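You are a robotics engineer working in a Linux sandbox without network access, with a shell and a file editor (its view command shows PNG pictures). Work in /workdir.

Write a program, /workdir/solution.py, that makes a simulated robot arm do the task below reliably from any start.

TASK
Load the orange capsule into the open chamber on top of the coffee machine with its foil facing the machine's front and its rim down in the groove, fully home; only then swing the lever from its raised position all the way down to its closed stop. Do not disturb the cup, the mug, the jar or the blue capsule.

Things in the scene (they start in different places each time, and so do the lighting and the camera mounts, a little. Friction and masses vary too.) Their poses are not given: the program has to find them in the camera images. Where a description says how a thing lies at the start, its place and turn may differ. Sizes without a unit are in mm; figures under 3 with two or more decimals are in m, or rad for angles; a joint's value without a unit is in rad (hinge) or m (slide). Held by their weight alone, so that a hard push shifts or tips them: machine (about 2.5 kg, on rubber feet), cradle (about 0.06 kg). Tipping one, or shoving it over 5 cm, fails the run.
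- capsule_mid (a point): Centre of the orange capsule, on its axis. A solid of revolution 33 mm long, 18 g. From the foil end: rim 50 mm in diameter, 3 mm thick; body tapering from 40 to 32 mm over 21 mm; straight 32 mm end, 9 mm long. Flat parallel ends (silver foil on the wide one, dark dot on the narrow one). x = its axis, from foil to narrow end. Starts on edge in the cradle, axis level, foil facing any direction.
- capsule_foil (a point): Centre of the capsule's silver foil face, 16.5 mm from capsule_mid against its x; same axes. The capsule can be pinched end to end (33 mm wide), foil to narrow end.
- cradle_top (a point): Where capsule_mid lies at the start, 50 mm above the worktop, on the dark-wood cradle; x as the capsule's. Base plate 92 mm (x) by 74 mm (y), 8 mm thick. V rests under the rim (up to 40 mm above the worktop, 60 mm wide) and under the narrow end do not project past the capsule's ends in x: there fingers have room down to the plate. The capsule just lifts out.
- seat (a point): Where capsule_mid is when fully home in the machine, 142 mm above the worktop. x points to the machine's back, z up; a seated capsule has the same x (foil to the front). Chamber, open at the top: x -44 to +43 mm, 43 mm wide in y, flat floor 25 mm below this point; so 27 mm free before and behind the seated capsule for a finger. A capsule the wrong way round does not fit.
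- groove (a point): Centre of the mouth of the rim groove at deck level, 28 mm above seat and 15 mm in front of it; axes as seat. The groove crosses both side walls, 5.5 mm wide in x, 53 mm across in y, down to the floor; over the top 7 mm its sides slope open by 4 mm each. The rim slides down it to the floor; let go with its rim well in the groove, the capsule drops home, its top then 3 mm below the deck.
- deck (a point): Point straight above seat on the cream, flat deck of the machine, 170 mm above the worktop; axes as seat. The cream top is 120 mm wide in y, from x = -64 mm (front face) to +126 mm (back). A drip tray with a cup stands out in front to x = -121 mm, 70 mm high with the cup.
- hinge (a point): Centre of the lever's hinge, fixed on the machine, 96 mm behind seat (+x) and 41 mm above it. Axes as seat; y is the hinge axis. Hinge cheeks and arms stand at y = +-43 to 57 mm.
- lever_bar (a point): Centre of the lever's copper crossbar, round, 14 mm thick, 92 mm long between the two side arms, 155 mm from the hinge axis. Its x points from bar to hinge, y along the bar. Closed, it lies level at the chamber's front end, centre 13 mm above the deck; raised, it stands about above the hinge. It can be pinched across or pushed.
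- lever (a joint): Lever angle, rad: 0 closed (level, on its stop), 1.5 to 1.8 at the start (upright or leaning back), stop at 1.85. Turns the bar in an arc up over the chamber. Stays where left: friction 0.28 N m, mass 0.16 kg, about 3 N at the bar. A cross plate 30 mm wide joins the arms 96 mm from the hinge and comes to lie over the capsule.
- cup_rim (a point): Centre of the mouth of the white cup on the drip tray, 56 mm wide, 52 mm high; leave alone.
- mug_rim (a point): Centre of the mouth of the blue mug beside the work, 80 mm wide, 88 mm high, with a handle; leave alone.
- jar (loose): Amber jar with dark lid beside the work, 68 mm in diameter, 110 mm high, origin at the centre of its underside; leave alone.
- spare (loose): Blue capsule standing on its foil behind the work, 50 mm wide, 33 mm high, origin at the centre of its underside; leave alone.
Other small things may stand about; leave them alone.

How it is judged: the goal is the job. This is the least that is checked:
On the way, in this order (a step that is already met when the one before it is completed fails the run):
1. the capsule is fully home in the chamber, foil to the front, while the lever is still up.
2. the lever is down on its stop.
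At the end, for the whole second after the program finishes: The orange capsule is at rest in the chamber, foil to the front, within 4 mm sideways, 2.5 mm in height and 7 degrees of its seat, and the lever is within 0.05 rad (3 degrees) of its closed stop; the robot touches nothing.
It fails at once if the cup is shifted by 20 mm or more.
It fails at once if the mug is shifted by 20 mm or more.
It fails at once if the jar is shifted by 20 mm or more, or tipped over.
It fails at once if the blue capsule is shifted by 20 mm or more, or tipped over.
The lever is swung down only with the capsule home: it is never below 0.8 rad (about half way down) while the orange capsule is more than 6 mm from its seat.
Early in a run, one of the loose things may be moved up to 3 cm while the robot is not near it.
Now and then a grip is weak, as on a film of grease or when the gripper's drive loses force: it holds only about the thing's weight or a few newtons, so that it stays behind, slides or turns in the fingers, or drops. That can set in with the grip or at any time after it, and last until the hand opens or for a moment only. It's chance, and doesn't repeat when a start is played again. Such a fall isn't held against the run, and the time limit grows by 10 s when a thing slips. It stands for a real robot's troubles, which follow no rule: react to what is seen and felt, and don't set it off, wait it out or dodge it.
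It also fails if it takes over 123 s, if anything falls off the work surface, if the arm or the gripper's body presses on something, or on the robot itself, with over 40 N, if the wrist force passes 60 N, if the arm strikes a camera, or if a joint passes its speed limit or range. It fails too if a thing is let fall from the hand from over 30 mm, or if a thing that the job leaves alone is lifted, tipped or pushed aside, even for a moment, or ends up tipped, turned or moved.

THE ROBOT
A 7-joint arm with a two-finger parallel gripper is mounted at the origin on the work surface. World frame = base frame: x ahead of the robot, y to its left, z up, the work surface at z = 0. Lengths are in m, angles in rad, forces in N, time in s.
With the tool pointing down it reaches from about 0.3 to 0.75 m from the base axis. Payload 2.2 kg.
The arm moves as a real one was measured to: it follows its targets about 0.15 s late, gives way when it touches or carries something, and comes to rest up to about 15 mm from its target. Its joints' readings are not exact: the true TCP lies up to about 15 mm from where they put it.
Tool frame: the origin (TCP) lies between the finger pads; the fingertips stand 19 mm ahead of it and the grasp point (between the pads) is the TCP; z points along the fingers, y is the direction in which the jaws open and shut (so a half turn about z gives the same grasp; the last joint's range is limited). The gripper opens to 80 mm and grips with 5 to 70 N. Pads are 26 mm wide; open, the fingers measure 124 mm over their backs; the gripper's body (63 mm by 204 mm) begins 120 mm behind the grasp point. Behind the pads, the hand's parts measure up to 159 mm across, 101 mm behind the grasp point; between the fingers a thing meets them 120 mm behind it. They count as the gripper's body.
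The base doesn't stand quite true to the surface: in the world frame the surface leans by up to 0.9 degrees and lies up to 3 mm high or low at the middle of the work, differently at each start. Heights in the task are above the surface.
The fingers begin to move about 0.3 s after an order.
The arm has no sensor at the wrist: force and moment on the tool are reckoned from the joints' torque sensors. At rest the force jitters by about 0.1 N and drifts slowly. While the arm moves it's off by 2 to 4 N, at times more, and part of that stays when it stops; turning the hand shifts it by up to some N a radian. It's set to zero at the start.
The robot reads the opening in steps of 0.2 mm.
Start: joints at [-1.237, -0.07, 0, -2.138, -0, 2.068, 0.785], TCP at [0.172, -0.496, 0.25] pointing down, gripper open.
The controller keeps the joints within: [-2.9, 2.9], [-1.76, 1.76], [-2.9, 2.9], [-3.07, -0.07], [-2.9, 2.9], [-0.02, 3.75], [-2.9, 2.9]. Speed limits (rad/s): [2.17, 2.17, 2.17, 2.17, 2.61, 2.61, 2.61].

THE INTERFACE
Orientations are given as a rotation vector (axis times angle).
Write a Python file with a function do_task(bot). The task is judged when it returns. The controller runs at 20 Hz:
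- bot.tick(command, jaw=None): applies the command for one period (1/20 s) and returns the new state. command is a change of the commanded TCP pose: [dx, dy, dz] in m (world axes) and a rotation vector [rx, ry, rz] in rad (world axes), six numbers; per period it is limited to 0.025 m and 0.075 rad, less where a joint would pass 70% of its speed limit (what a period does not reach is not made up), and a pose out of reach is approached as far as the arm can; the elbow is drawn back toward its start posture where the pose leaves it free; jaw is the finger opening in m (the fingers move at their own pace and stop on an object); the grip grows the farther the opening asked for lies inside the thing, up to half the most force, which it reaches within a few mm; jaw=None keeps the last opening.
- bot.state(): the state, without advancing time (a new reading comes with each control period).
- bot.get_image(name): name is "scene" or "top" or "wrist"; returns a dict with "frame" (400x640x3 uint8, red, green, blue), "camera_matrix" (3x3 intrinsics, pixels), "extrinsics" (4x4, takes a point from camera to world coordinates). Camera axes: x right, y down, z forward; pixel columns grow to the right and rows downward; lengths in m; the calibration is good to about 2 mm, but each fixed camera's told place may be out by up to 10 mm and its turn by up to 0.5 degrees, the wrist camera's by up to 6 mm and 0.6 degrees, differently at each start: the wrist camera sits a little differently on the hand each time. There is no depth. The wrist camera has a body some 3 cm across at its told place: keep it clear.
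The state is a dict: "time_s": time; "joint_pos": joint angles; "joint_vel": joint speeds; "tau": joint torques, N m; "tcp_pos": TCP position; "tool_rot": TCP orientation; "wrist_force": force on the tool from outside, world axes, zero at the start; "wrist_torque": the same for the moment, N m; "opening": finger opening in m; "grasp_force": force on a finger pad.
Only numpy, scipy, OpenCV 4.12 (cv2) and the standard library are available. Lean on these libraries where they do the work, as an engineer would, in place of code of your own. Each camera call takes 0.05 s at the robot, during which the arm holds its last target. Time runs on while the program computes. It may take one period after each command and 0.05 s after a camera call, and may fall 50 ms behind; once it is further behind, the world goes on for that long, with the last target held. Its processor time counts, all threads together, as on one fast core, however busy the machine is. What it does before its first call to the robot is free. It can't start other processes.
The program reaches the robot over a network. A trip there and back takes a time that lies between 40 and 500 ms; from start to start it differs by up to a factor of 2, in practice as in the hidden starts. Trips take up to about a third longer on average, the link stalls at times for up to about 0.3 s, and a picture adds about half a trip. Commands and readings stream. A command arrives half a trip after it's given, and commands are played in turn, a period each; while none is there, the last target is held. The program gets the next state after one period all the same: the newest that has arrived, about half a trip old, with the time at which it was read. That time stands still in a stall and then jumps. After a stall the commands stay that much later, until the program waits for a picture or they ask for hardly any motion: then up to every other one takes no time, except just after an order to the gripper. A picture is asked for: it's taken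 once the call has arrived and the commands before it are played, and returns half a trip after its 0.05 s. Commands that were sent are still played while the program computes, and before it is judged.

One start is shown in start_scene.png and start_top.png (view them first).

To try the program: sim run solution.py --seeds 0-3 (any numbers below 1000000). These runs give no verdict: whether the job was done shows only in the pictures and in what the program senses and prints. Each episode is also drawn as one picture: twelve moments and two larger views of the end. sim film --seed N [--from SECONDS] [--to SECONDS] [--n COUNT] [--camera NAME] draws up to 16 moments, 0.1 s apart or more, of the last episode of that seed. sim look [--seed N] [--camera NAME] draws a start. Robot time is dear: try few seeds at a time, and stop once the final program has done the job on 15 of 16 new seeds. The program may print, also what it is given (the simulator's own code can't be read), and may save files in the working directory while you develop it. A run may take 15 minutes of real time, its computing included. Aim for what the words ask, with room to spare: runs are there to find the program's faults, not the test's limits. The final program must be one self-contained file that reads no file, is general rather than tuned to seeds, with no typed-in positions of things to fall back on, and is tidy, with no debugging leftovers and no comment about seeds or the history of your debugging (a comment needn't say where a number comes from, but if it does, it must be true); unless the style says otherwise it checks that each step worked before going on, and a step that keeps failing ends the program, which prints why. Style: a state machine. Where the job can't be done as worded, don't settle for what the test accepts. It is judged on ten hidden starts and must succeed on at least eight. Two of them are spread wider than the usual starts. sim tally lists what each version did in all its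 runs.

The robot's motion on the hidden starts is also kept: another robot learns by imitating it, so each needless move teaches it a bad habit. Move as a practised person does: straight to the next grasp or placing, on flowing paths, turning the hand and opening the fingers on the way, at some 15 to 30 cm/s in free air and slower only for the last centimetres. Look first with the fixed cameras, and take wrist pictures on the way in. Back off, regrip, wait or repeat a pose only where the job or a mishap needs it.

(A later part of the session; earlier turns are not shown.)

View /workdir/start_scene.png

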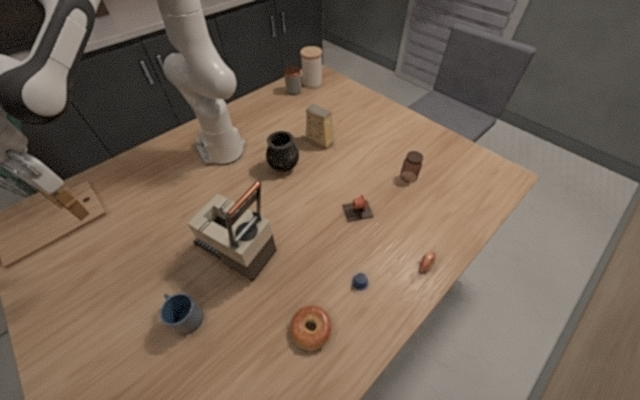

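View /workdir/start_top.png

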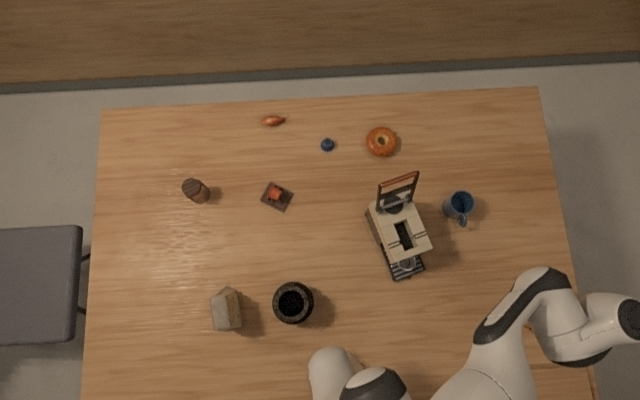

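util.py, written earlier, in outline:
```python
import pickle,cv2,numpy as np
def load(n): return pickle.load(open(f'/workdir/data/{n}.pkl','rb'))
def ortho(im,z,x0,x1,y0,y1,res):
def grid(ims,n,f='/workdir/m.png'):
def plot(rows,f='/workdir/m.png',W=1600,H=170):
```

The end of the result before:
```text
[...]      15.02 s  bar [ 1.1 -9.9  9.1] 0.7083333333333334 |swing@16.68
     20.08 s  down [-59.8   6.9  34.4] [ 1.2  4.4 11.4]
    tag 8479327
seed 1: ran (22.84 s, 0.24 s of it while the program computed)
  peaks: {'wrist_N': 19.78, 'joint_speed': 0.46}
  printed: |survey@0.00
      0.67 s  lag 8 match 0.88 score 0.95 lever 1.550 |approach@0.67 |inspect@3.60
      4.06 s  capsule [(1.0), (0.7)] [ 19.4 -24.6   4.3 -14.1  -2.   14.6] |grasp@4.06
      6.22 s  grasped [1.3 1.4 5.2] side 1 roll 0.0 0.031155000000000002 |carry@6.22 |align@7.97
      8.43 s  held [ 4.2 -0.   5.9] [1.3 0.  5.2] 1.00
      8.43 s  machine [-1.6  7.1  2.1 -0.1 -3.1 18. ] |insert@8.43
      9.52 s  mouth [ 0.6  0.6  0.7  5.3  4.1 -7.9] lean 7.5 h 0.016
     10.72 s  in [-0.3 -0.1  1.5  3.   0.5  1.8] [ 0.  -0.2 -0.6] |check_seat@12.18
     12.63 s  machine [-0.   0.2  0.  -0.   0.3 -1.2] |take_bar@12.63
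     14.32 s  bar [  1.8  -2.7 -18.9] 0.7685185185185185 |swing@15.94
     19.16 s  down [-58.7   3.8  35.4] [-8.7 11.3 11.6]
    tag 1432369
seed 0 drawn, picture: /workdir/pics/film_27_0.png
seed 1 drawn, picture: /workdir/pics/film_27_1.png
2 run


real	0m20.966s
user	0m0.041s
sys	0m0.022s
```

View /workdir/pics/film_27_1.png

```bash
cd /workdir; cat > w.py <<'E'
import sys; from util import *
ims=[]
for s in sys.argv[1:]:
    for p in load('r'+s)[1][2:]:
        f=p[1]['frame'].copy(); cv2.putText(f,'%s %s %.1f'%(s,p[4],p[2]['time_s']),(5,15),0,.5,(0,255,0)); ims.append(f)
grid(ims,3)
E
python3 w.py 0 1
```

View /workdir/m.png

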